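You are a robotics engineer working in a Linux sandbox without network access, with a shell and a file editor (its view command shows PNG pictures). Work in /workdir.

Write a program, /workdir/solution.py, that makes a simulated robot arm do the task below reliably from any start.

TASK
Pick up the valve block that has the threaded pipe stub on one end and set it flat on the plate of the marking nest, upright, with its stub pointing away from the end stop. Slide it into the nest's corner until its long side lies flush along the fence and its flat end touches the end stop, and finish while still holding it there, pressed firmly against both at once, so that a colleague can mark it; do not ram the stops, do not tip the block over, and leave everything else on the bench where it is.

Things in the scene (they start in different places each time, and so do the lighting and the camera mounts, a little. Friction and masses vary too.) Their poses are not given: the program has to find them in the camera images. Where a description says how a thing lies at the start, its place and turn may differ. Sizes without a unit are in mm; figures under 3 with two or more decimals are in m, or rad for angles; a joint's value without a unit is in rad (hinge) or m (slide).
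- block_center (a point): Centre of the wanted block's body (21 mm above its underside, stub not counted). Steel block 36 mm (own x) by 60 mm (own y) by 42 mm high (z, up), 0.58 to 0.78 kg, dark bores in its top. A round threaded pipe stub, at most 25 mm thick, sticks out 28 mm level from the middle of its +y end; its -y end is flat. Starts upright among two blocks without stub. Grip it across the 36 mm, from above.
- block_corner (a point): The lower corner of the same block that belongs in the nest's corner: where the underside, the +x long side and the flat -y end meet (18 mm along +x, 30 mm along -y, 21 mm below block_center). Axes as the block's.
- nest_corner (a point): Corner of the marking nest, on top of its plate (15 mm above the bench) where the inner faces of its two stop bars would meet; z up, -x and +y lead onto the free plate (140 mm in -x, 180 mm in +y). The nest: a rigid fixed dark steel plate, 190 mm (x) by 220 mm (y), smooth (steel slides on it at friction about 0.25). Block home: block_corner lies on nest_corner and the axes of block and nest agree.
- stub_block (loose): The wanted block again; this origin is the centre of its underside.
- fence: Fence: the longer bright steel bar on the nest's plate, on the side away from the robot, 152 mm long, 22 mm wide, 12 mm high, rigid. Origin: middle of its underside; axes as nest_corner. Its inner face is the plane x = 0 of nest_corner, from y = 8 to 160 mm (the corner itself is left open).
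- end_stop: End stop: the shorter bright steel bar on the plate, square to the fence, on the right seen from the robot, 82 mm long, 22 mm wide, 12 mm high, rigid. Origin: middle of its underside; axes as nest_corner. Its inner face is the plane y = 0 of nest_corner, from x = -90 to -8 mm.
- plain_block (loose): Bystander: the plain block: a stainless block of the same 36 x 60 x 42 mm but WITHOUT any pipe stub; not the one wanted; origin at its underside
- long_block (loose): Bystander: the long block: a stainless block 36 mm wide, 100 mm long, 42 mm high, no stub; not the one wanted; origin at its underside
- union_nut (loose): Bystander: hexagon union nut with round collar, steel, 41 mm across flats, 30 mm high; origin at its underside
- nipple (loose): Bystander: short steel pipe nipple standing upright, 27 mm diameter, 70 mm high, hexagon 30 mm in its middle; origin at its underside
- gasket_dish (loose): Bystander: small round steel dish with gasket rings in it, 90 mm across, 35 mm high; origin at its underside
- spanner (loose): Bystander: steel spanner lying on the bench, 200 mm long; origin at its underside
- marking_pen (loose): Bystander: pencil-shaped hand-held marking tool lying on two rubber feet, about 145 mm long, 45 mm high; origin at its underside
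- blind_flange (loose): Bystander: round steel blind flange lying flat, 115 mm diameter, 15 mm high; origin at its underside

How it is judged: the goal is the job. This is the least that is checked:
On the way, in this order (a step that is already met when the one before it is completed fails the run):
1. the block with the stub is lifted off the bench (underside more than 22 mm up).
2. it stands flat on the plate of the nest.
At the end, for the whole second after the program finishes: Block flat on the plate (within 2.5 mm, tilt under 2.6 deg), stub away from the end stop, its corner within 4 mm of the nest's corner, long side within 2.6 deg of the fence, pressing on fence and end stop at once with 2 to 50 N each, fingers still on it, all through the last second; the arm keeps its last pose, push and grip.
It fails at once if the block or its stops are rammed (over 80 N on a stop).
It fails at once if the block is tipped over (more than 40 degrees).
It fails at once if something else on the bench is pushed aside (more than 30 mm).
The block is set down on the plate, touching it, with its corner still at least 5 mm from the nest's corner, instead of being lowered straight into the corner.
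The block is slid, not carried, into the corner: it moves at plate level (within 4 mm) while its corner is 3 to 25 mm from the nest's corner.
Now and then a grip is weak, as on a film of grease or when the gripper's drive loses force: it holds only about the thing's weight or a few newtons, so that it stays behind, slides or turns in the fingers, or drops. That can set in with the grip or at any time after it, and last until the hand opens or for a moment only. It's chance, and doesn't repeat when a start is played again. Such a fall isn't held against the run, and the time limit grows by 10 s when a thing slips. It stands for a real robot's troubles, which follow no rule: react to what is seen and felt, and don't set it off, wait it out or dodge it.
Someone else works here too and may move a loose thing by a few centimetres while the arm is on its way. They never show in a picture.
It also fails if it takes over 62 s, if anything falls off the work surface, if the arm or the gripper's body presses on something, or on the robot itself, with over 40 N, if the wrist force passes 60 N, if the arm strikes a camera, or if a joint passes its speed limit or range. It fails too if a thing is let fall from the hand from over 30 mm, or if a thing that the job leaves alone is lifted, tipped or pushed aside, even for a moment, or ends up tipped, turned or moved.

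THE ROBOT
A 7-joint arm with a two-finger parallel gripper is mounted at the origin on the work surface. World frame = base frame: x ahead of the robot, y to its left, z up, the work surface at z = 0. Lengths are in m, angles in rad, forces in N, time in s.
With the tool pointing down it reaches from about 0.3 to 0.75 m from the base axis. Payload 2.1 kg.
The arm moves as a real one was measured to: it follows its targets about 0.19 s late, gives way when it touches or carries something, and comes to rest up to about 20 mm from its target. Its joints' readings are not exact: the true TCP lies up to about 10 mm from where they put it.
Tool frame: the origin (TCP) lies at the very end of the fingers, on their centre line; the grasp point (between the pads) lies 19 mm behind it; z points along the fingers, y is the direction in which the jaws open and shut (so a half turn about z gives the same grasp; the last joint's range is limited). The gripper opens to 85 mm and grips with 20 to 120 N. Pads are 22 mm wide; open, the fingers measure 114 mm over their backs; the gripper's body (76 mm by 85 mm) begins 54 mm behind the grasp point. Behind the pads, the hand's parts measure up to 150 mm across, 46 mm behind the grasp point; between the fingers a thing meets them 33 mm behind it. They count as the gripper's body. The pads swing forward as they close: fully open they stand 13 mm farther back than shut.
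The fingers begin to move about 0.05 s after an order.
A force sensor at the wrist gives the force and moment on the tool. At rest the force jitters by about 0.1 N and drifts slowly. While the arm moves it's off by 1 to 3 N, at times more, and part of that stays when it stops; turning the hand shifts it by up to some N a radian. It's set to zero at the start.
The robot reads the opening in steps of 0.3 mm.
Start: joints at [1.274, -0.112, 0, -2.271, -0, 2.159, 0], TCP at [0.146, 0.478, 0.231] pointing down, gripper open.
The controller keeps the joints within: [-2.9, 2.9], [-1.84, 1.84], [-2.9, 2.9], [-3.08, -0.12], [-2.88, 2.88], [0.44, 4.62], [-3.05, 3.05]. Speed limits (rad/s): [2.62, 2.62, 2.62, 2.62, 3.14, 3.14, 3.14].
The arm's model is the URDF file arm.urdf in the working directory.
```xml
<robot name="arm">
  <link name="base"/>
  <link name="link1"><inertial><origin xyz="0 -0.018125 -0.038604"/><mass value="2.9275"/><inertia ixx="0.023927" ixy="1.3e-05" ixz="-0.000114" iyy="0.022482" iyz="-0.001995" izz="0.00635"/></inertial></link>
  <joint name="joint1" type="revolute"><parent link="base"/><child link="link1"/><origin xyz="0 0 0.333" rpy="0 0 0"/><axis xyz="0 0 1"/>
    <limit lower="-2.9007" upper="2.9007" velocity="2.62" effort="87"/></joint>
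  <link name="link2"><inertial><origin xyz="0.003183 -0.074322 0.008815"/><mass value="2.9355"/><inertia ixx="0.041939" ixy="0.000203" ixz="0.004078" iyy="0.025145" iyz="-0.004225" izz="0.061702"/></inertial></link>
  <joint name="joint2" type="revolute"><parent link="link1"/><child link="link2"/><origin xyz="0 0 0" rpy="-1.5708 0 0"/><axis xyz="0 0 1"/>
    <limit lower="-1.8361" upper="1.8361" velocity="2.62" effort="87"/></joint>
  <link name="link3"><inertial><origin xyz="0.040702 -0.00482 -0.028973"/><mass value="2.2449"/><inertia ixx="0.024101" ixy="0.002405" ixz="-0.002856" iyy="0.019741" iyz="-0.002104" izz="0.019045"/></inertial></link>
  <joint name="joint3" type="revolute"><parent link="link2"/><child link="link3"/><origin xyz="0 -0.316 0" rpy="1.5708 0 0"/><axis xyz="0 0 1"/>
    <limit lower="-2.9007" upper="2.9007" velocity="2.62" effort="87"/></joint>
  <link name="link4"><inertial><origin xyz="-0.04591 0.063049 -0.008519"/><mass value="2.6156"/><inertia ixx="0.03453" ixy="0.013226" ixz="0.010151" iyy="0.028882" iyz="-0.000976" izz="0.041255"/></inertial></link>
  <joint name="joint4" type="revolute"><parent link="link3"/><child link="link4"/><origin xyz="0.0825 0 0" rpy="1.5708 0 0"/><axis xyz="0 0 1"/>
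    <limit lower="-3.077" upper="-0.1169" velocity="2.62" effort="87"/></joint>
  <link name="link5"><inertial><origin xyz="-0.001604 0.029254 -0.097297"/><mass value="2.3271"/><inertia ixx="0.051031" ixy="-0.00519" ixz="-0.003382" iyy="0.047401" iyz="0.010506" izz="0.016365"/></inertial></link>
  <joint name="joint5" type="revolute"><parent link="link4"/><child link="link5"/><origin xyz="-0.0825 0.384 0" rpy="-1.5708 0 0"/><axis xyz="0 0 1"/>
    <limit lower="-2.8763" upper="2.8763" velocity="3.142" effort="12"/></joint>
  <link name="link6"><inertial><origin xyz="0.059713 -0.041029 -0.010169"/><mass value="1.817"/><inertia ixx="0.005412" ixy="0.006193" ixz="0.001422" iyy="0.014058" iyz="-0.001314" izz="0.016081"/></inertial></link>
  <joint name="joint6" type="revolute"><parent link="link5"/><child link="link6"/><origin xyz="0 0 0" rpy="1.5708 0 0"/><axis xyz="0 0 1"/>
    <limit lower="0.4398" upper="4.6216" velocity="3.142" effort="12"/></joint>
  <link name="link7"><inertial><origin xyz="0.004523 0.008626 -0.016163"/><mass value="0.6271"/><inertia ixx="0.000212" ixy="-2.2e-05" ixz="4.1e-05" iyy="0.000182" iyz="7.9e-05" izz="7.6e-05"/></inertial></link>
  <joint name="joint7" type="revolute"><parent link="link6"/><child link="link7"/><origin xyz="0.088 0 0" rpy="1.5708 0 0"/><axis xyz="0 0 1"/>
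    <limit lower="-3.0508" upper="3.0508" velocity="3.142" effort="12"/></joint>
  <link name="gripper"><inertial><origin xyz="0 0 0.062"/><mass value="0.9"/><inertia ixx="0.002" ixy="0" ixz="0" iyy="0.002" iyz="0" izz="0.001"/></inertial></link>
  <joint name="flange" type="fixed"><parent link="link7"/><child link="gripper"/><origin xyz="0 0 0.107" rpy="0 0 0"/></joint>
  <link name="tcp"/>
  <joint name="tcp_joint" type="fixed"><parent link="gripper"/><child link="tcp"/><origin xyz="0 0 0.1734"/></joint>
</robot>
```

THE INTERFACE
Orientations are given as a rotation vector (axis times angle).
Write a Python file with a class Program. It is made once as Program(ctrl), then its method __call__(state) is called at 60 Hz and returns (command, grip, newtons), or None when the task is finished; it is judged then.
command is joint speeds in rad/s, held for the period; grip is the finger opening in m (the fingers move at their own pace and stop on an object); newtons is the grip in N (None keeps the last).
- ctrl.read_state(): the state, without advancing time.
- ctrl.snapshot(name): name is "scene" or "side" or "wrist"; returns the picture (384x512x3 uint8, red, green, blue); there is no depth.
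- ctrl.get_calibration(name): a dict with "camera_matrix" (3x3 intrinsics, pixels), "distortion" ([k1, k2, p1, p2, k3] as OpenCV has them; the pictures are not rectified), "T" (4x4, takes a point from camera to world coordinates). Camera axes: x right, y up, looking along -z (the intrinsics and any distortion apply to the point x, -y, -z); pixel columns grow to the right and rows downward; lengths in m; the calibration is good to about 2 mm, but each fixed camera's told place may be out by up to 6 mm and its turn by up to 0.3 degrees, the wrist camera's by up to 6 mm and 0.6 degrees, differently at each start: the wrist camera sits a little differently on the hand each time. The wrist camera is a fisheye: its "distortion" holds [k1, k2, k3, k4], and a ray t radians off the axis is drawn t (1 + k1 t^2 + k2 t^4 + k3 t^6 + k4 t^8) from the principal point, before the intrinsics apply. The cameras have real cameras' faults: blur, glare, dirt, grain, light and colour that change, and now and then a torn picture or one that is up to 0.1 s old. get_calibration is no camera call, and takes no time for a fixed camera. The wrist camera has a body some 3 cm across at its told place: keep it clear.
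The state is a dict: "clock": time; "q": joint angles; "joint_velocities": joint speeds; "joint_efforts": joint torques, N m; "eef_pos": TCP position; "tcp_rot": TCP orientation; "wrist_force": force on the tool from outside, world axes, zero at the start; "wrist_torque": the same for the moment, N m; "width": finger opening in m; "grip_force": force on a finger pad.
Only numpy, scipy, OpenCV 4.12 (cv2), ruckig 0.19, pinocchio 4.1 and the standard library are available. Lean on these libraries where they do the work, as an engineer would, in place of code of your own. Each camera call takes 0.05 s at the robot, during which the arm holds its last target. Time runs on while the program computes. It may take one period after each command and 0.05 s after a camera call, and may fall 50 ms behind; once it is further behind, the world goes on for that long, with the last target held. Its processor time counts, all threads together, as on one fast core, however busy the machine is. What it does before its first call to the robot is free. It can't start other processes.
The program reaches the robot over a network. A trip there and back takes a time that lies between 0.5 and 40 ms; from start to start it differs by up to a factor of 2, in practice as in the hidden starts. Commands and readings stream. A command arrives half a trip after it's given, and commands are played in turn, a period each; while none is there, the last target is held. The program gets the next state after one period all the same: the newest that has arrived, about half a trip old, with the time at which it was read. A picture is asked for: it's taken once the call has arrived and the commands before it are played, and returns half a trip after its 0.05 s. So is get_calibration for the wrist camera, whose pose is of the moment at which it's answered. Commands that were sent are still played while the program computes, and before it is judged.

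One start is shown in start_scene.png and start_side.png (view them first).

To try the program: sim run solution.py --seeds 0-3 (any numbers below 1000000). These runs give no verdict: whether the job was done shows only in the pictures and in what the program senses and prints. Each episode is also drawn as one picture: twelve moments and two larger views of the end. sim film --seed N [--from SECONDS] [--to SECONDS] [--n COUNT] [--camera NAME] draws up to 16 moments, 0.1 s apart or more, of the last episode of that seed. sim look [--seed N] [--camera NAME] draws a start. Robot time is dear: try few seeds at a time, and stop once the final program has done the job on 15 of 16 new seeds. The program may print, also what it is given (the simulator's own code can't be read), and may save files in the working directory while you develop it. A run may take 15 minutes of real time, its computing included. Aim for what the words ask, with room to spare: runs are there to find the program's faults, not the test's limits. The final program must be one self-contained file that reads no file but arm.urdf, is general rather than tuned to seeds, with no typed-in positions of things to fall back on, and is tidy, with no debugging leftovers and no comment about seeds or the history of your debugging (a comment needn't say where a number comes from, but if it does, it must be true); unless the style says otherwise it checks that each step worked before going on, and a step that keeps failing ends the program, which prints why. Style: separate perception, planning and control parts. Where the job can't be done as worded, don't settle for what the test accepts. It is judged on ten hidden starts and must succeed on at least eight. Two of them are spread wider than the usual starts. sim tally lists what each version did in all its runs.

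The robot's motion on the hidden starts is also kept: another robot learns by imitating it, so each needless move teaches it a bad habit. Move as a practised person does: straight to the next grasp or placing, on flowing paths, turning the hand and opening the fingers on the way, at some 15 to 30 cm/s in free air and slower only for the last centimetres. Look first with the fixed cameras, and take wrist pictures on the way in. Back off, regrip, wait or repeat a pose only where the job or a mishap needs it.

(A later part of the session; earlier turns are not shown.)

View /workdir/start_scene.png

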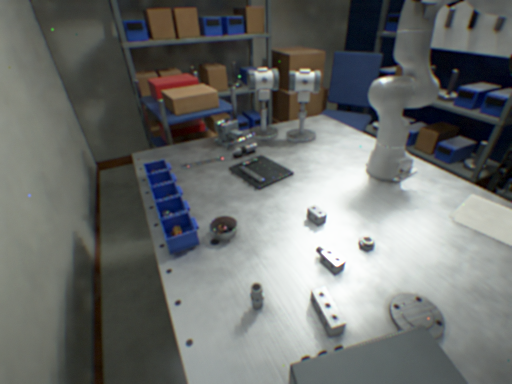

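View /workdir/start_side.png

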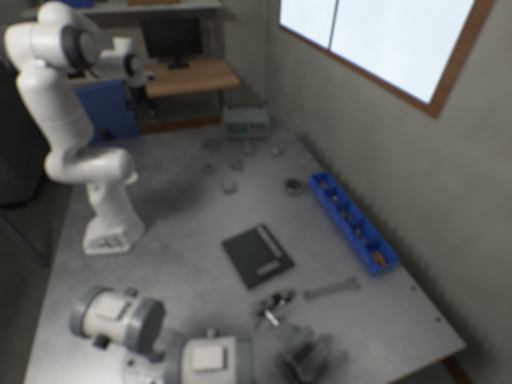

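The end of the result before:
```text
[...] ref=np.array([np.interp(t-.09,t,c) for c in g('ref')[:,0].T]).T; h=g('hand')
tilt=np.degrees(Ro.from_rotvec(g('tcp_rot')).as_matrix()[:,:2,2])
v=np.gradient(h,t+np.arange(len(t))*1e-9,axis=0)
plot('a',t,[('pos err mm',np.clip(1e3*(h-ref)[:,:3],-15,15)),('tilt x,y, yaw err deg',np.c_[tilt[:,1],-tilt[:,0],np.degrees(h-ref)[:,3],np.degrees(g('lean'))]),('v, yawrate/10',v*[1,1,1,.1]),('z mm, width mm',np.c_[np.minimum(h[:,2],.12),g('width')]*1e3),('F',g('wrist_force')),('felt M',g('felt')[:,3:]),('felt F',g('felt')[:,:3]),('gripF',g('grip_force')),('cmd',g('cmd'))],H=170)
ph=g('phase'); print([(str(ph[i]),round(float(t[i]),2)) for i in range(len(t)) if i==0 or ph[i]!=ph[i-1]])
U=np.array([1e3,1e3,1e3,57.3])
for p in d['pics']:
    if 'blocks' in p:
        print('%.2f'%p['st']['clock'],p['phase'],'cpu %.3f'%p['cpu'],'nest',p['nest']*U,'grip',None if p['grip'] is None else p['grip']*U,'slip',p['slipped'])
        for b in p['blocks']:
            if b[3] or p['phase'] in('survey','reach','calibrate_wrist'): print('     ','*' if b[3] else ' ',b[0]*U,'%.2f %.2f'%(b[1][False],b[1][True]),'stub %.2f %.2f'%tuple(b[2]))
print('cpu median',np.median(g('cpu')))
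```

```bash
cd /workdir && sed -n 322,395p solution.py
```

```bash
cd /workdir && cat dev/p_plan.py dev/p_ctrl.py
```

```bash
cd /workdir && cat dev/p_job.py
```

```bash
cd /workdir/dev && export OMP_NUM_THREADS=1; python pl.py 7
```

```text
STUB = np.array([(STUB_RADIUS * np.cos(a), BLOCK_LENGTH / 2 + y, STUB_RADIUS * np.sin(a) - BLOCK_HEIGHT / 2)
                 for y in (0, STUB_LENGTH) for a in np.arange(12) * np.pi / 6])


def hand_mask(view, opening):
    """Pixels of a wrist view (posed in the tool frame) that the gripper covers."""
    face = opening / 2
    tip = -0.013 * (opening / FULLY_OPEN) ** 3
    parts = [np.vstack([box_corners((-0.012, 0.012, -0.025, 0.025), -0.08, -0.074),
                        box_corners((-0.036, 0.036, -0.038, 0.038), -0.17, -0.125)])]
    for side in (1, -1):
        pad = box_corners((-0.011, 0.011, side * face, side * (face + 0.012)), tip - 0.045, tip)
        knuckle = box_corners((-0.015, 0.015, side * face, side * (face + 0.026)), tip - 0.056, tip - 0.046)
        root = box_corners((-0.018, 0.018, side * 0.008, side * 0.068), -0.115, -0.105)
        parts += [pad, np.vstack([knuckle, root])]
    return np.max([hull_mask(view.image.shape, view.project(part), 1) for part in parts], 0)


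def bore_contrast(plan):
    """How much darker than all its surroundings a spot the size of a bore is, cell by cell."""
    scale = 0.001 / plan.step
    smooth = cv2.GaussianBlur(plan.image, None, 2.0 * scale)
    reach = int(np.ceil(10 * scale))
    padded = cv2.copyMakeBorder(smooth, *[reach] * 4, cv2.BORDER_REPLICATE)
    rows, columns = smooth.shape
    ring = []
    for angle in np.arange(8) * np.pi / 4:
        dx, dy = np.round(9.5 * scale * np.array([np.cos(angle), np.sin(angle)])).astype(int) + reach
        ring.append(padded[dy:dy + rows, dx:dx + columns])
    contrast = 0.3 * np.mean(ring, 0) + 0.7 * np.min(ring, 0) - smooth
    return cv2.GaussianBlur(contrast, None, 1.5 * scale) * plan.seen


def read(image, cells):
    return cv2.remap(image, np.asarray(cells, np.float32), None, cv2.INTER_LINEAR)


@dataclass
class Sighting:
    """A block seen in one view: the pose of its top's middle, with +y along its length."""
    pose: np.ndarray
    long: bool
    score: float
    height: float = None        # of the top, where the bores were sharp enough to give it


def block_score(view, plan, spots, slopes, middles, axes, long):
    """How well blocks with the given top middles and length axes explain bores and edges."""
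    across = axes[:, [1, 0, 2]] * [1, -1, 0]
    across *= np.sign(np.sum(across * (view.eye - middles), 1))[:, None]
    axes = axes * np.sign(np.sum(axes * (view.eye - middles), 1))[:, None]
    frames = np.stack([across, axes, np.broadcast_to([0.0, 0.0, 1.0], axes.shape)], 1)

    def cells(points):
        return plan.cells(view.onto_level(np.asarray(points) @ frames + middles[:, None], plan.pose[2]))

    x, y, z = body_corners(long)[3]
    top = read(spots, cells(bore_row(long)))
    side = read(spots, cells(bore_row(long) + [x, 0, z / 2]))
    sight = view.eye - middles
    side_in_view = np.clip(2.5 * np.sum(across * sight, 1) / np.linalg.norm(sight, axis=1) - 0.3, 0, 1)

    loop = [(-x, -y, 0), (x, -y, 0), (x, -y, z), (x, y, z), (-x, y, z), (-x, y, 0), (-x, -y, 0)]
    rows = np.array([row for a, b in zip(loop, loop[1:]) for row in edge_samples(a, b, (0, 0, 0), 0.006)])
    at = cells(rows[:, 0])
    tangent = cells(rows[:, 0] + 1e-3 * rows[:, 1]) - at
    length = np.linalg.norm(tangent, axis=2)
    tangent /= length[..., None] + 1e-9
    normal = tangent[..., ::-1] * [1, -1]
    crossing = np.max([abs(np.sum(read(slopes, at + shift * normal) * normal, 2)) for shift in (-1.5, 0, 1.5)], 0)
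    along = abs(np.sum(read(slopes, at) * tangent, 2))
    edges = np.sum(length * (crossing - along) / (crossing + along + 0.008), 1) / length.sum(1)

    strength = top / (abs(top) + 0.08)
```

```text
# ----------------------------------------------------------------------------------------------
# Planning
# ----------------------------------------------------------------------------------------------
# A hand pose is (x, y, z, yaw) of the TCP, pointing down, with the tool's x axis along the yaw.

GRIP_POINT = np.array([0.0, 0.003, 0.019 - BLOCK_HEIGHT])   # about the block's top: above its centre
                                                            # of mass, the fingertips clear of the bars
HOME = np.array([-BLOCK_WIDTH / 2, BLOCK_LENGTH / 2, BLOCK_HEIGHT])     # the top, about the nest's corner
SET_DOWN = HOME + [-0.022, 0.028, 0.0]
SET_DOWN_RANGE = HOME + [-0.040, 0.023, 0.0], HOME + [-0.015, 0.045, 0.0]
CARRY_LIFT = 0.080          # clears the tallest loose thing
USUAL_OPENING, LEAST_OPENING = 0.058, 0.045
WRIST_TURN_LIMIT = 2.85


def block_in_nest(nest, spot):
    return np.r_[place(nest, spot), nest[3]]


def hand_for(block, grip):
    """Hand pose that holds a block at `block`, given the hand's pose in the block's frame."""
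    return np.r_[place(block, grip[:3]), block[3] + grip[3]]


def block_for(hand, grip):
    """Pose of the block that a hand at `hand` holds."""
    yaw = hand[3] - grip[3]
    return np.r_[hand[:3] - turn(yaw) @ grip[:3], yaw]


def grip_of(hand, block):
    return np.r_[relative(block, hand[:3]), wrap(hand[3] - block[3])]


def reachable_yaws(hand):
    """The yaws, whole turns apart, at which the last joint can give this hand pose."""
    bearing = np.arctan2(hand[1], hand[0])
    yaw = bearing + wrap(hand[3] - bearing)
    return [yaw] if abs(yaw - bearing) < WRIST_TURN_LIMIT else []


def choose_grasp(block, nest, yaw_now, shunned_yaw=None):
    """Of the two grasps a half turn apart, the one with the least turning up to the nest,
    unless the wrist camera could not make out the block from that side."""
    options = []
    for half_turn in (np.pi / 2, -np.pi / 2):
        grip = np.r_[GRIP_POINT, half_turn]
        grasp, home = hand_for(block, grip), hand_for(block_in_nest(nest, HOME), grip)
        shunned = shunned_yaw is not None and abs(wrap(grasp[3] - shunned_yaw)) < np.pi / 2
        options += [((shunned, abs(first - yaw_now) + abs(last - first)), np.r_[grasp[:3], first])
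                    for first in reachable_yaws(grasp) for last in reachable_yaws(home)]
    if not options:
        raise Failure("the wrist cannot turn far enough for this block and nest")
    return min(options, key=lambda option: option[0])[1]


def nest_hand(nest, spot, grip):
    hand = hand_for(block_in_nest(nest, spot), grip)
    bearing = np.arctan2(hand[1], hand[0])
    return np.r_[hand[:3], bearing + wrap(hand[3] - bearing)]


def choose_opening(block, others, widest):
    """Finger opening that leaves equal room to the block and to the nearest other block."""
    room = np.inf
    for other in others:
        ring = body_corners(other.long)[[4, 6, 7, 5, 4]]
        if max(other.support.values()) > 0.3:
            points = relative(block.pose, place(other.pose, np.linspace(ring[:-1], ring[1:], 20).reshape(-1, 3)))
            beside = abs(points[:, 1] - GRIP_POINT[1]) < PAD_WIDTH / 2 + 0.006
            room = min(room, abs(points[beside, 0]).min(initial=np.inf))
    return float(np.clip(BLOCK_WIDTH / 2 + room - FINGER_THICKNESS, LEAST_OPENING, widest))


def straddles(hand, grasp, opening):
    """Whether the open hand can go straight down from `hand` to `grasp`."""
    along, across, _ = relative(grasp, hand[:3])
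    skew = abs(hand[3] - grasp[3])
    return abs(along) < 0.02 and abs(across) + PAD_WIDTH / 2 * skew < (opening - BLOCK_WIDTH) / 2 - 0.002 and skew < 0.2


def can_slide_home(block, nest):
    """Whether a block stands on the free plate, turned so that it can be slid into the corner."""
    x, y, z = relative(nest, block[:3]) - HOME
    return -0.08 < x < 0.006 and -0.006 < y < 0.09 and abs(z) < 0.007 and abs(wrap(block[3] - nest[3])) < 0.1


class Profile:
    """Jerk-limited motion of a few coordinates that can be given a new goal at any time."""

    def __init__(self, position):
        self.generator = Ruckig(len(position))
        self.goal, self.trajectory, self.start, self.end = np.array(position, float), None, 0.0, -np.inf

    def at(self, time):
        """Rows of position, velocity and acceleration."""
        if self.trajectory is None:
            return np.array([self.goal, 0 * self.goal, 0 * self.goal])
        return np.array(self.trajectory.at_time(max(time - self.start, 0.0)))

    def go(self, now, goal, speed, acceleration, duration=0.0, end_speed=0.0):
        request = InputParameter(len(goal))
        request.current_position, request.current_velocity, request.current_acceleration = self.at(now).tolist()
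        request.target_position = list(goal)
        request.target_velocity = [end_speed] * len(goal)
        request.max_velocity, request.max_acceleration = list(speed), list(acceleration)
        request.max_jerk = [6.0 * a for a in acceleration]
        request.synchronization = Synchronization.Phase
        request.minimum_duration = duration if duration > 0 else None
        self.trajectory = Trajectory(len(goal))
        self.generator.calculate(request, self.trajectory)
        self.goal, self.start, self.end = np.array(goal, float), now, now + self.trajectory.duration


class Path:
    """The hand's reference. Level travel and height run side by side, which rounds the corners."""

    def __init__(self, hand):
        self.level, self.height = Profile(hand[[0, 1, 3]]), Profile(hand[[2]])

    def at(self, time):
        return np.hstack([self.level.at(time), self.height.at(time)])[:, [0, 1, 3, 2]]

    def travel(self, now, hand, speed=0.28, acceleration=0.55, duration=0.0):
        way = abs(hand[:2] - self.level.at(now)[0, :2])
        share = np.maximum(way / (np.linalg.norm(way) + 1e-9), 0.5)
        self.level.go(now, hand[[0, 1, 3]], np.r_[speed * share, 1.7],
                      np.r_[acceleration * share, 6 * acceleration], duration)

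    def steer(self, now, hand):
        """Travel to a corrected goal, keeping the timing of any travel under way if possible."""
        self.travel(now, hand, acceleration=0.7 if now < self.level.end else 0.55,
                    duration=max(self.level.end - now, 0.35))

    def stop(self, now):
        position, velocity, _ = self.at(now)
        self.travel(now, position + 0.2 * velocity, acceleration=1.2)
        self.rise_to(now, position[2] + 0.1 * velocity[2])

    def rise_to(self, now, z, speed=0.2, duration=0.0, end_speed=0.0):
        self.height.go(now, [z], [speed], [0.8], duration, end_speed)
# ----------------------------------------------------------------------------------------------
# Control
# ----------------------------------------------------------------------------------------------

class Arm:
    """Makes the soft arm follow a path, or press, by placing its joint targets.

    The arm acts as springs and dampers, in the joints and at the flange, toward its targets. The
    torque that is needed is turned into a lead of the targets through that stiffness.
    """

    JOINT_STIFFNESS = np.array([40.0, 30.0, 50.0, 25.0, 35.0, 25.0, 10.0])
    JOINT_DAMPING = np.array([5.0, 6.5, 5.0, 5.5, 3.0, 2.0, 1.0])
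    JOINT_FRICTION = np.array([0.9, 0.9, 0.8, 0.8, 0.8, 0.35, 0.5])
    ROTOR_INERTIA = np.array([0.15, 0.1, 0.1, 0.08, 0.07, 0.07, 0.035])
    FLANGE_STIFFNESS = np.repeat([400.0, 15.0], 3)
    FLANGE_DAMPING = np.repeat([36.0, 2.0], 3)
    DELAY = 0.09
    SPEED_LIMIT = 0.85 * np.array([2.62, 2.62, 2.62, 2.62, 3.14, 3.14, 3.14])
    PROPORTIONAL = np.array([150.0, 150.0, 200.0, 12.0, 12.0, 12.0])
    INTEGRAL = np.array([700.0, 700.0, 900.0, 80.0, 80.0, 80.0])
    TRIM_LIMIT = np.repeat([12.0, 3.0], 3)
    LEAN_LIMIT = np.radians(4.0)
    LOAD_POINT = np.array([0.0, 0.0, -0.012])       # where the nest meets the block, from the TCP

    def __init__(self):
        self.model = pin.buildModelFromUrdf("arm.urdf")
        self.data = self.model.createData()
        self.tcp, self.flange, self.sensor = map(self.model.getFrameId, ("tcp", "gripper", "link7"))
        self.states, self.references = deque(maxlen=90), deque(maxlen=30)
        self.path = self.target = self.posture = self.wanted = None
        self.trim = np.zeros(6)         # integral action, as a wrench at the TCP
        self.lean = np.zeros(3)         # small rotation of the hand away from the path's
        self.load = np.zeros(3)         # force that the hand is to exert: weight carried, and push
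        self.mass = 0.0                 # of the block, while it hangs in the fingers
        self.seat = None                # a Seat while the block is being pressed
        self.grip = (FULLY_OPEN, 20.0)

    def update(self, state):
        if self.states and state["clock"] <= self.now:
            return
        self.states.append(state)
        if self.path is None:
            self.target, self.posture, self.wanted = (np.array(state["q"]) for _ in range(3))
            self.path = Path(self.hand)

    @property
    def now(self):
        return self.states[-1]["clock"]

    @property
    def q(self):
        return np.asarray(self.states[-1]["q"])

    @property
    def opening(self):
        return self.states[-1]["width"]

    @property
    def hand(self):
        state = self.states[-1]
        return hand_pose(pin.SE3(pin.exp3(np.asarray(state["tcp_rot"])), np.asarray(state["eef_pos"])).homogeneous)

    def recent(self, key, span, until=0.0):
        """Readings from the `span` seconds that ended `until` seconds ago."""
        end = self.now - until
        past = [state for state in self.states if state["clock"] <= end] or [self.states[0]]
        return np.array([state[key] for state in past if state["clock"] >= past[-1]["clock"] - span])

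    def wrench(self, span=0.04, until=0.0):
        """Mean force on the tool, and moment about the last joint."""
        return np.r_[self.recent("wrist_force", span, until).mean(0), self.recent("wrist_torque", span, until).mean(0)]

    def tool_at(self, time):
        clocks, q, speeds = ([state[key] for state in self.states] for key in ("clock", "q", "joint_velocities"))
        if len(clocks) > 1:
            q = [CubicHermiteSpline(clocks, q, speeds)(np.clip(time, clocks[0], clocks[-1]))]
        return self.frame(q[-1], self.tcp).homogeneous

    def frame(self, q, frame):
        pin.framesForwardKinematics(self.model, self.data, q)
        return self.data.oMf[frame].copy()

    def jacobian(self, q, frame):
        return pin.computeFrameJacobian(self.model, self.data, q, frame, pin.LOCAL_WORLD_ALIGNED).copy()

    def pose_error(self, hand, lean, q):
        """From the tool's pose at `q` to a hand pose that leans by a small rotation vector."""
        tool = self.frame(q, self.tcp)
        rotation = pin.exp3(lean) @ turn(hand[3]) @ np.diag([1.0, -1.0, -1.0])
        return np.r_[hand[:3] - tool.translation, pin.log3(rotation @ tool.rotation.T)]

    def command(self):
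        """Joint speeds for this period."""
        hand, velocity, acceleration = self.path.at(self.now)
        leaning = np.zeros(3) if self.seat is None else self.seat.leaning(self)
        self.lean = np.clip(self.lean + leaning * DT, -self.LEAN_LIMIT, self.LEAN_LIMIT)
        self.references.append(np.r_[self.now, hand, self.lean])
        wrench = self.feedback(velocity)
        wrench += np.r_[self.load + self.mass * acceleration[:3], np.cross(self.LOAD_POINT, self.load)]

        # The third joint stays at zero, which settles the arm's spare freedom.
        for _ in range(2):
            jacobian = self.jacobian(self.posture, self.tcp)
            inverse = np.linalg.inv(np.vstack([jacobian, np.eye(7)[2]]))
            error = np.r_[self.pose_error(hand, self.lean, self.posture), -self.posture[2]]
            self.posture = self.posture + inverse @ error
        joint_speed = inverse @ np.r_[velocity[:3], leaning + [0, 0, velocity[3]], 0]
        joint_acceleration = inverse @ np.r_[acceleration[:3], 0, 0, acceleration[3], 0]
        return self.step_toward(self.targets_for(joint_speed, joint_acceleration, jacobian.T @ wrench))

    def feedback(self, velocity):
        """Wrench at the TCP that corrects the arm's error against the reference that is due now."""
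        past = np.array(self.references)
        due = np.array([np.interp(self.now - self.DELAY, past[:, 0], column) for column in past.T[1:]])
        error = self.pose_error(due[:4], due[4:], self.q)
        force_rate = np.zeros(3)
        if self.seat is not None:
            error[:3], force_rate = self.seat.share(self, error[:3])
        # At speed the error is mostly a matter of timing, which is not worth integrating.
        calm = 1 / (1 + (np.linalg.norm(velocity * [1, 1, 1, 0.2]) / 0.12) ** 2)
        rate = calm * self.INTEGRAL * error + np.r_[force_rate, 0, 0, 0]
        self.trim = np.clip(self.trim + rate * DT, -self.TRIM_LIMIT, self.TRIM_LIMIT)
        return self.PROPORTIONAL * error + self.trim

    def targets_for(self, speed, acceleration, extra_torque):
        """Joint targets at which the arm's springs give the torque that this motion takes."""
        flange = self.jacobian(self.q, self.flange)
        stiffness = np.diag(self.JOINT_STIFFNESS) + flange.T @ (self.FLANGE_STIFFNESS[:, None] * flange)
        damping = np.diag(self.JOINT_DAMPING) + flange.T @ (self.FLANGE_DAMPING[:, None] * flange)
        torque = extra_torque + pin.rnea(self.model, self.data, self.posture, speed, acceleration)
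        torque -= pin.computeGeneralizedGravity(self.model, self.data, self.posture)
        torque += self.ROTOR_INERTIA * acceleration + damping @ speed + self.JOINT_FRICTION * np.tanh(speed / 0.03)
        return self.posture + np.linalg.solve(stiffness, torque)

    def step_toward(self, wanted):
        """Joint speeds toward the wanted targets. What a picture held up is made good gradually."""
        elapsed = self.now - self.references[-2][0] if len(self.references) > 1 else DT
        step = (wanted - self.wanted) * DT / max(elapsed, DT)
        step += 0.3 * (wanted - self.target - step)
        step /= max(1.0, np.max(abs(step) / (self.SPEED_LIMIT * DT)))
        self.wanted, self.target = wanted, self.target + step
        return step / DT


def hand_pose(tool):
    """Hand pose of a tool frame, its yaw within a half turn of the arm's bearing."""
    bearing = np.arctan2(tool[1, 3], tool[0, 3])
    return np.r_[tool[:3, 3], bearing + wrap(np.arctan2(tool[1, 0], tool[0, 0]) - bearing)]


class Seat:
    """Force control of the block on the plate. Along chosen axes of the nest it presses, along the
    others it follows the path, and the hand leans until the block lies flat and flush."""

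    FORCE_GAIN, FORCE_LAG = 2.0, 0.22
    LEAN_GAIN, LEAN_SPEED, LEAN_SMOOTHING = 0.16, 0.06, 0.12

    def __init__(self, nest, grip, zero):
        self.axes, self.grip, self.zero = turn(nest[3]), grip, zero
        self.pressing = np.array([False, False, True])
        self.push = np.zeros(3)         # force wanted from the block on the nest, in the nest's axes
        self.expected = np.zeros(3)     # the same, as late as the arm delivers it
        self.lean_speed = np.zeros(3)

    def felt(self, arm, span=0.04):
        """Force of the block on the nest, in the nest's axes, and moment of the nest on the block."""
        wrench = arm.wrench(span) - self.zero
        base = block_for(arm.hand, self.grip)[:3] - [0, 0, BLOCK_HEIGHT - BAR_HEIGHT / 3]
        lever = arm.frame(arm.q, arm.sensor).translation - base
        return -wrench[:3] @ self.axes, wrench[3:] + np.cross(lever, wrench[:3])

    def leaning(self, arm):
        """Angular velocity that yields to moments which a flat and flush block would not feel."""
        force, moment = self.felt(arm, 0.06)
        tolerated = 0.04 + 0.008 * np.linalg.norm(force[:2])
        excess = moment @ self.axes - np.clip(moment @ self.axes, -tolerated, tolerated)
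        wanted = self.axes @ np.clip(self.LEAN_GAIN * excess, -self.LEAN_SPEED, self.LEAN_SPEED)
        self.lean_speed += (wanted - self.lean_speed) * DT / self.LEAN_SMOOTHING
        return self.lean_speed

    def share(self, arm, offset):
        """The position error left to the path's axes, and the force correction for the others."""
        self.expected += (self.push - self.expected) * DT / self.FORCE_LAG
        shortfall = (self.expected - self.felt(arm)[0]) * self.pressing
        return self.axes @ (offset @ self.axes * ~self.pressing), self.axes @ (self.FORCE_GAIN * shortfall)
```

```text
# ----------------------------------------------------------------------------------------------
# The job
# ----------------------------------------------------------------------------------------------

GRIP_FORCE = 110.0
USUAL_WEIGHT, LEAST_WEIGHT = 6.7, 4.0
STOP_FORCE, FENCE_TOUCH, PLATE_FORCE = 16.0, 7.0, 14.0
PLATE_FRICTION = 0.25
ATTEMPTS = 5


def smoothstep(share):
    share = np.clip(share, 0.0, 1.0)
    return share * share * (3 - 2 * share)


class Program:
    """Runs the job's steps. Each is a generator that yields once per control period."""

    def __init__(self, ctrl):
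        cv2.setNumThreads(1)
        self.arm = Arm()
        self.cameras = Cameras(ctrl, self.arm)
        self.scene = Scene()
        self.block = None           # the wanted block
        self.grip = None            # the hand's pose in the frame of the held block
        self.bores = None           # where the held block's bores appeared when it was gripped
        self.slipped = 0.0          # how many pixels they have moved since
        self.unloaded = None        # wrist reading of the empty hand
        self.weight = USUAL_WEIGHT
        self.widest = USUAL_OPENING
        self.shunned_yaw = None     # a turn of the hand from which the block could not be made out
        self.nest_slack = 0.022     # how far the stops may be from where they are expected
        self.steps = self.job()

    def __call__(self, state):
        self.arm.update(state)
        try:
            next(self.steps)
        except StopIteration:
            return None
        except Failure as failure:
            print(f"Giving up at {self.arm.now:.1f} s: {failure}.")
            return None
        return (self.arm.command(), *self.arm.grip)

    def job(self):
        yield from self.survey()
        for attempt in range(ATTEMPTS):
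            try:
                if attempt:
                    yield from self.let_go()
                yield from self.reach(look_first=attempt > 0)
                yield from self.descend()
                yield from self.close_hand()
                if can_slide_home(self.block.pose, self.scene.nest):
                    zero = self.unloaded - [0, 0, self.weight, 0, 0, 0]
                else:
                    yield from self.lift()
                    yield from self.carry()
                    zero = yield from self.set_down()
                yield from self.slide_home(zero)
                self.inspect()
                return
            except Mishap as mishap:
                print(f"At {self.arm.now:.1f} s {mishap}.")
        raise Failure(f"the block was not seated in {ATTEMPTS} attempts")

    def wait_until(self, time):
        while self.arm.now < time:
            yield

    def survey(self):
        """Find the nest and the blocks before moving."""
        scene, middle = self.scene, np.r_[WORKSPACE[0], BLOCK_HEIGHT]
        for _ in range(ATTEMPTS):
            views = [self.cameras.fixed("scene"), self.cameras.fixed("side")]
            wrist = self.cameras.calibrate_wrist()
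            scene.find_nest(views)
            if scene.nest is None:
                problem = "the nest was not found"
            else:
                scene.update_blocks(views[0], middle, WORKSPACE[1], gain=1.0)
                scene.update_blocks(wrist, middle, WORKSPACE[1], gain=0.15)
                self.block = scene.wanted()
                problem = "no block was found" if self.block is None else None
            yield
            if problem is None:
                return
        raise Failure(problem)

    def grasp(self):
        """The hand pose that grips the wanted block; also opens the fingers to suit it."""
        position, velocity, _ = self.arm.path.at(self.arm.now)
        others = [block for block in self.scene.blocks if block is not self.block]
        self.arm.grip = (choose_opening(self.block, others, self.widest), GRIP_FORCE)
        return choose_grasp(self.block.pose, self.scene.nest, position[3] + 0.3 * velocity[3], self.shunned_yaw)

    def reach(self, look_first):
        """Bring the open hand over the block, steered by wrist pictures taken on the way."""
        scene, arrived, seen, vain_looks = self.scene, look_first, [self.block], 0
        for look in range(16):
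            if look or not look_first:
                arrived = yield from self.fly(in_sight=self.block in seen)
            view, target = self.cameras.wrist(), self.block
            seen = scene.update_blocks(view, target.pose[:3], (0.3, 0.3), gain=1.0 if arrived else 0.7)
            block = self.block = scene.wanted()
            if not arrived or block is not target:
                continue
            fitted, bores = refine_block(view, block.pose)
            if bores == 1 and not look_first:
                fitted[:3] = view.onto_level(fitted[:3], scene.safe_top_height())
            if bores and scene.surely_wanted(block):
                block.pose = fitted
                if straddles(self.arm.hand, self.grasp(), self.arm.grip[0]):
                    return
            else:
                vain_looks += 1
                if vain_looks % 3 == 0:
                    self.shunned_yaw = self.arm.hand[3]
        raise Failure("the block with the stub could not be made out from close by")

    def fly(self, in_sight):
        """Head for the grasp until the next picture is due. Returns whether the hand has arrived."""
        arm, path, top = self.arm, self.arm.path, self.block.pose[2]
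        grasp = self.grasp()
        far = np.linalg.norm((grasp - arm.hand) * [1, 1, 0, 0.08]) > 0.06
        if arm.hand[2] < top + (0.035 if far else 0.012):
            path.stop(arm.now)
            path.rise_to(arm.now, top + (0.050 if far else 0.025))
            yield from self.wait_until(path.height.end - 0.1)
        path.steer(arm.now, grasp)
        remaining = path.level.end - arm.now
        if arm.hand[2] > top + 0.055:
            path.rise_to(arm.now, top + 0.020, duration=remaining + 0.3)
        leads = (1.2, 0.6) if in_sight else (1.2, 0.6, 0.35)
        early = max((lead for lead in leads if lead < remaining - 0.1), default=0.0)
        yield from self.wait_until(path.level.end - early)
        return early == 0.0

    @staticmethod
    def confirm(view, pose):
        """The block's pose, corrected by as much of it as a close picture shows."""
        fitted, _ = refine_block(view, pose)
        if fitted is None:
            raise Mishap("the block was no longer where it had been seen")
        return fitted

    def descend(self):
        """Lower the fingers around the block, with a last look just above it."""
        arm, path, block = self.arm, self.arm.path, self.block

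        def aim():
            grasp = self.grasp()
            path.steer(arm.now, grasp)
            path.rise_to(arm.now, grasp[2], speed=0.10)

        aim()
        free, look_due = arm.wrench(0.15), arm.hand[2] > block.pose[2] + 0.018
        while arm.now < max(path.height.end, path.level.end) + 0.03:
            yield
            if look_due and arm.hand[2] < block.pose[2] + 0.014:
                look_due = False
                fitted = self.confirm(self.cameras.wrist(), block.pose)
                # While the hand goes down, a stale picture can only show the block too low.
                block.pose = np.r_[fitted[:2], max(fitted[2], block.pose[2]), fitted[3]]
                aim()
            if np.linalg.norm((arm.wrench() - free)[:3]) > 7.0:
                self.widest = LEAST_OPENING
                raise Mishap("a finger met something on the way down")

    def close_hand(self):
        """Grip, and measure how the block sits between the fingers."""
        arm, start = self.arm, self.arm.now
        arm.grip = (BLOCK_WIDTH / 2, GRIP_FORCE)
        yield from self.wait_until(start + 0.1)
        self.unloaded = arm.wrench(0.08)
        while arm.now < start + 0.2 or np.ptp(arm.recent("width", 0.06)) > 0.0004 and arm.now < start + 1.0:
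            yield
        if abs(arm.opening - BLOCK_WIDTH) > 0.005:
            raise Mishap(f"the fingers closed to {1000 * arm.opening:.0f} mm")
        view = self.cameras.wrist()
        hand = hand_pose(view.tool)
        expected = grip_of(hand, self.block.pose)
        expected[0], expected[3] = 0.0, np.copysign(np.pi / 2, expected[3])
        fitted = self.block.pose = self.confirm(view, block_for(hand, expected))
        grip = np.r_[grip_of(hand, fitted)[:3], expected[3]]
        if abs(grip[1] - GRIP_POINT[1]) > 0.012 or not -0.005 < grip[2] - GRIP_POINT[2] < 0.008:
            raise Mishap("the grip was off its mark")
        self.grip, self.bores = grip, view.project(place(fitted, BORES))

    def check_held(self):
        """Follow the held block, and notice when it has left the fingers."""
        if self.arm.opening < BLOCK_WIDTH - 0.005:
            self.grip = None
            raise Mishap("the block slipped out of the fingers")
        self.block.pose = block_for(self.arm.hand, self.grip)

    def lift(self):
        """Start upward, and go on once the block's weight is felt."""
        arm, start, low, rest = self.arm, self.arm.now, self.arm.hand[2], self.block.pose
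        if not within(PLATE, relative(self.scene.nest, rest[:3]), 0.04):
            self.scene.nest[2] = rest[2] - BLOCK_HEIGHT + PLATE_HEIGHT
        arm.path.rise_to(arm.now, low + CARRY_LIFT)
        arm.mass = self.weight / 9.81
        while arm.hand[2] < low + 0.012 and arm.now < start + 1.5 and arm.opening > BLOCK_WIDTH - 0.005:
            arm.load = np.array([0.0, 0.0, self.weight * smoothstep((arm.now - start) / 0.12)])
            yield
        if arm.hand[2] < low + 0.012 or self.unloaded[2] - arm.wrench(0.08)[2] < LEAST_WEIGHT:
            self.grip = None
            raise Mishap("the block stayed behind")

    def carry(self):
        """Over to the nest and down toward the plate, looking at the nest on the way in."""
        arm, path = self.arm, self.arm.path
        spot = nest_hand(self.scene.nest, SET_DOWN, self.grip)
        path.travel(arm.now, spot)
        lowering = False
        while arm.now < path.level.end:
            if not lowering and np.linalg.norm(path.at(arm.now)[0, :2] - spot[:2]) < 0.07:
                lowering = True
                path.rise_to(arm.now, spot[2] + 0.018, duration=path.level.end - arm.now + 0.3)
            self.check_held()
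            yield
        if not self.look_at_nest():
            yield
            if not self.look_at_nest():
                print("The wrist camera cannot make out the nest; going by the fixed cameras and by feel.")

    def look_at_nest(self):
        """One wrist picture for the nest's pose and for any slip of the held block."""
        view = self.cameras.wrist()
        held = block_for(hand_pose(view.tool), self.grip)
        self.slipped = slippage(view, held, self.bores)
        for part in (BODY, STUB):
            view.hidden |= hull_mask(view.hidden.shape, view.project(place(held, part)), 2)
        nest = refine_nest([view], self.scene.nest, (0.015, 0.015, 0.001, 0.04), (12, 6, 3, 2))
        if nest is not None:
            self.scene.nest, self.nest_slack = nest, 0.010
        return nest is not None

    def set_down(self):
        """Lower until the plate takes the weight. Returns the wrist reading of the hanging block."""
        arm, path, nest = self.arm, self.arm.path, self.scene.nest
        below = relative(nest, block_for(path.at(arm.now)[0], self.grip)[:3])
        spot = nest_hand(nest, np.clip(below, *SET_DOWN_RANGE), self.grip)
        path.steer(arm.now, spot)
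        path.rise_to(arm.now, spot[2] + 0.007, speed=0.1, end_speed=-0.025)
        hanging = arm.wrench(0.4)[2]
        while arm.wrench()[2] < hanging + 3.0:
            self.check_held()
            if arm.hand[2] < spot[2] - 0.012:
                raise Mishap("the plate was not felt")
            yield
        zero = arm.wrench(0.15, until=0.08)
        self.weight = float(np.clip(self.unloaded[2] - zero[2], 5.6, 7.8))
        arm.mass = 0.0
        path.stop(arm.now)
        if self.slipped > 1.2 or arm.hand[2] > spot[2] + 0.008:
            raise Mishap("the block had moved in the fingers")
        return zero

    def slide_home(self, zero):
        """Slide the block to the fence, along it to the end stop, and press it against both."""
        arm, path, nest = self.arm, self.arm.path, self.scene.nest
        seat = arm.seat = Seat(nest, self.grip, zero)
        start, level, toward = arm.now, arm.hand[2], np.array([1.0, -1.0])
        home = nest_hand(nest, HOME, self.grip)

        def to_go():
            return toward * ((home - arm.hand)[:3] @ seat.axes)[:2]

        def ramp(since, duration):
            return smoothstep((arm.now - since) / duration)

        def press(on_stops):
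            seat.push = np.r_[toward * on_stops, -PLATE_FORCE * ramp(start, 0.25)]
            arm.load = seat.axes @ seat.push + [0, 0, self.weight]
            self.check_held()
            if to_go().min() < -self.nest_slack or arm.hand[2] < level - 0.005:
                raise Mishap("the fingers slid on the block")

        along_fence = np.clip(0.35 * to_go()[1], 0.0, 0.012)
        way = to_go() - [0, along_fence]
        drag = PLATE_FRICTION * PLATE_FORCE * way / (np.linalg.norm(way) + 0.003)
        path.travel(arm.now, nest_hand(nest, HOME + [0, along_fence, 0], self.grip), 0.05, 0.15)
        while arm.now < max(path.level.end - 0.3, start + 0.2):
            press(drag * ramp(start, 0.3))
            yield

        # The push on the fence stays light until the end stop is reached, or friction could hold it.
        light = np.array([FENCE_TOUCH, PLATE_FRICTION * (PLATE_FORCE + FENCE_TOUCH)])
        seat.pressing[0], touched = True, arm.now
        path.travel(arm.now, home, 0.03, 0.15)
        while arm.now < max(path.level.end - 0.1, touched + 0.25):
            press(drag + (light - drag) * ramp(touched, 0.25))
            yield

        seat.pressing[1], arrived, steady = True, arm.now, arm.now
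        while arm.now < steady + 0.25:
            press(light + (STOP_FORCE - light) * [ramp(arrived + 0.3, 0.4), ramp(arrived, 0.4)])
            excess = toward * seat.felt(arm, 0.1)[0][:2] - STOP_FORCE
            if excess.min() < -3.0 or excess.max() > 7.0 or np.ptp(arm.recent("eef_pos", 0.15), axis=0).max() > 0.0004:
                steady = arm.now
            if arm.now > arrived + 4.0:
                raise Mishap("the push on the stops did not settle")
            yield

    def inspect(self):
        """See that the pressed block is in the corner and still sits as it was gripped."""
        arm = self.arm
        self.look_at_nest()
        if self.slipped > 2.5:
            raise Mishap("the block had moved in the fingers")
        gap = np.linalg.norm((relative(self.scene.nest, self.block.pose[:3]) - HOME)[:2])
        skew = abs(np.degrees(wrap(self.block.pose[3] - self.scene.nest[3])))
        if gap > self.nest_slack - 0.003 or skew > 2.5:
            raise Mishap("the block stuck short of the corner")
        force = arm.seat.felt(arm, 0.2)[0]
        print(f"Seated at {arm.now:.1f} s, pushing {force[0]:.0f} N toward the fence and {-force[1]:.0f} N "
              f"toward the end stop; seen {1000 * gap:.1f} mm and {skew:.1f} deg from home.")

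    def let_go(self):
        """After a mishap: stop, take the push off, open, and expect the block where it last was."""
        arm, start = self.arm, self.arm.now
        load, trim, lean = arm.load, arm.trim, arm.lean
        arm.path.stop(start)
        arm.seat, arm.mass = None, 0.0
        while arm.now < start + 0.25:
            left = 1 - smoothstep((arm.now - start) / 0.2)
            arm.load, arm.trim, arm.lean = left * load, left * trim, left * lean
            if self.grip is None or left == 0:
                arm.grip = (self.widest, GRIP_FORCE)
            yield
        self.grip = None
        yield from self.wait_until(max(start + 0.45, arm.path.level.end + 0.1, arm.path.height.end + 0.1))
        self.block.pose[2] = self.scene.ground(self.block.pose[:3]) + BLOCK_HEIGHT
```

```text
[('survey', 0.2), ('fly', 0.42), ('descend', 5.33), ('close_hand', 6.31), ('lift', 6.67), ('carry', 7.08), ('set_down', 9.51), ('slide_home', 10.18), ('job', 13.43)]
0.20 survey cpu 0.416 nest [ 595.2 -120.1   14.7  -11.2] grip None slip 0.0
      * [511.2 414.8  42.   90. ] 0.59 0.00 stub 0.36 -0.66
        [673.  164.   42.  145.1] 0.59 0.00 stub -0.43 -0.78
        [467.8 164.1  42.  170.3] 0.00 0.61 stub 0.00 0.00
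1.29 reach cpu 0.025 nest [ 595.2 -120.1   14.7  -11.2] grip None slip 0.0
      * [511.2 414.8  42.   90. ] 0.59 0.00 stub 0.36 -0.66
        [673.  164.   42.  145.1] 0.59 0.00 stub -0.43 -0.78
        [467.8 164.1  42.  170.3] 0.00 0.61 stub 0.00 0.00
1.89 reach cpu 0.032 nest [ 595.2 -120.1   14.7  -11.2] grip None slip 0.0
        [484.5 420.5  42.  102.9] 0.71 0.00 stub -0.60 -1.16
      * [673.  164.   42.  145.1] 0.59 0.00 stub -0.43 -0.78
        [467.8 164.1  42.  170.3] 0.00 0.61 stub 0.00 0.00
2.51 reach cpu 0.047 nest [ 595.2 -120.1   14.7  -11.2] grip None slip 0.0
      * [484.5 420.5  42.  102.9] 0.71 0.00 stub -0.60 -1.16
        [676.  164.8  42.  143.8] 1.18 0.00 stub -0.89 -0.99
        [471.2 166.9  42.  170.9] 0.00 1.41 stub 0.00 0.00
3.02 reach cpu 0.067 nest [ 595.2 -120.1   14.7  -11.2] grip None slip 0.0
      * [503.6 426.7  42.   96.4] 1.59 0.00 stub 0.11 -1.99
        [676.  164.8  42.  143.8] 1.18 0.00 stub -0.89 -0.99
        [478.9 170.2  42.  173.5] 1.05 1.41 stub 0.77 -0.90
3.62 reach cpu 0.060 nest [ 595.2 -120.1   14.7  -11.2] grip None slip 0.0
      * [516.2 426.2  42.   91.9] 2.61 0.00 stub 0.74 -1.99
        [676.  164.8  42.  143.8] 1.18 0.00 stub -0.89 -0.99
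        [478.9 170.2  42.  173.5] 1.05 1.41 stub 0.77 -0.90
        [ 556.9  525.7   42.  -102.8] 0.10 0.00 stub 0.00 -0.31
4.74 reach cpu 0.054 nest [ 595.2 -120.1   14.7  -11.2] grip None slip 0.0
      * [523.2 414.6  51.9  90.9] 3.08 0.00 stub 0.76 -2.00
        [668.8 183.8  42.  -34. ] 1.37 0.00 stub -0.99 -1.31
        [478.9 170.2  42.  173.5] 1.05 1.41 stub 0.77 -0.90
        [ 556.9  525.7   42.  -102.8] 0.10 0.00 stub 0.00 -0.31
5.33 reach cpu 0.070 nest [ 595.2 -120.1   14.7  -11.2] grip None slip 0.0
      * [524.6 412.8  51.   91. ] 3.60 0.00 stub 1.00 -2.00
        [653.  193.4  51.9 -35.5] 1.53 0.00 stub -0.99 -1.77
        [484.1 166.1  51.9 172.8] 1.05 2.13 stub 0.77 -0.90
        [ 556.9  525.7   42.  -102.8] 0.10 0.00 stub 0.00 -0.31
5.92 descend cpu 0.015 nest [ 595.2 -120.1   14.7  -11.2] grip None slip 0.0
      * [521.3 414.6  53.   90.8] 3.60 0.00 stub 1.00 -2.00
6.67 close_hand cpu 0.014 nest [ 595.2 -120.1   24.4  -11.2] grip [  0.    2.1 -19.6 -90. ] slip 0.0
      * [521.2 414.   51.4  90.9] 3.60 0.00 stub 1.00 -2.00
9.51 look_at_nest cpu 0.032 nest [ 605.  -128.6   24.1   -9.5] grip [  0.    2.1 -19.6 -90. ] slip 0.16857414174635985
      * [565.9 -56.   99.  -11.3] 3.60 0.00 stub 1.00 -2.00
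13.43 look_at_nest cpu 0.033 nest [ 606.1 -128.7   23.8   -8.8] grip [  0.    2.1 -19.6 -90. ] slip 0.2647144296844895
      * [594.5 -91.1  66.2  -9.4] 3.60 0.00 stub 1.00 -2.00
cpu median 0.0
```

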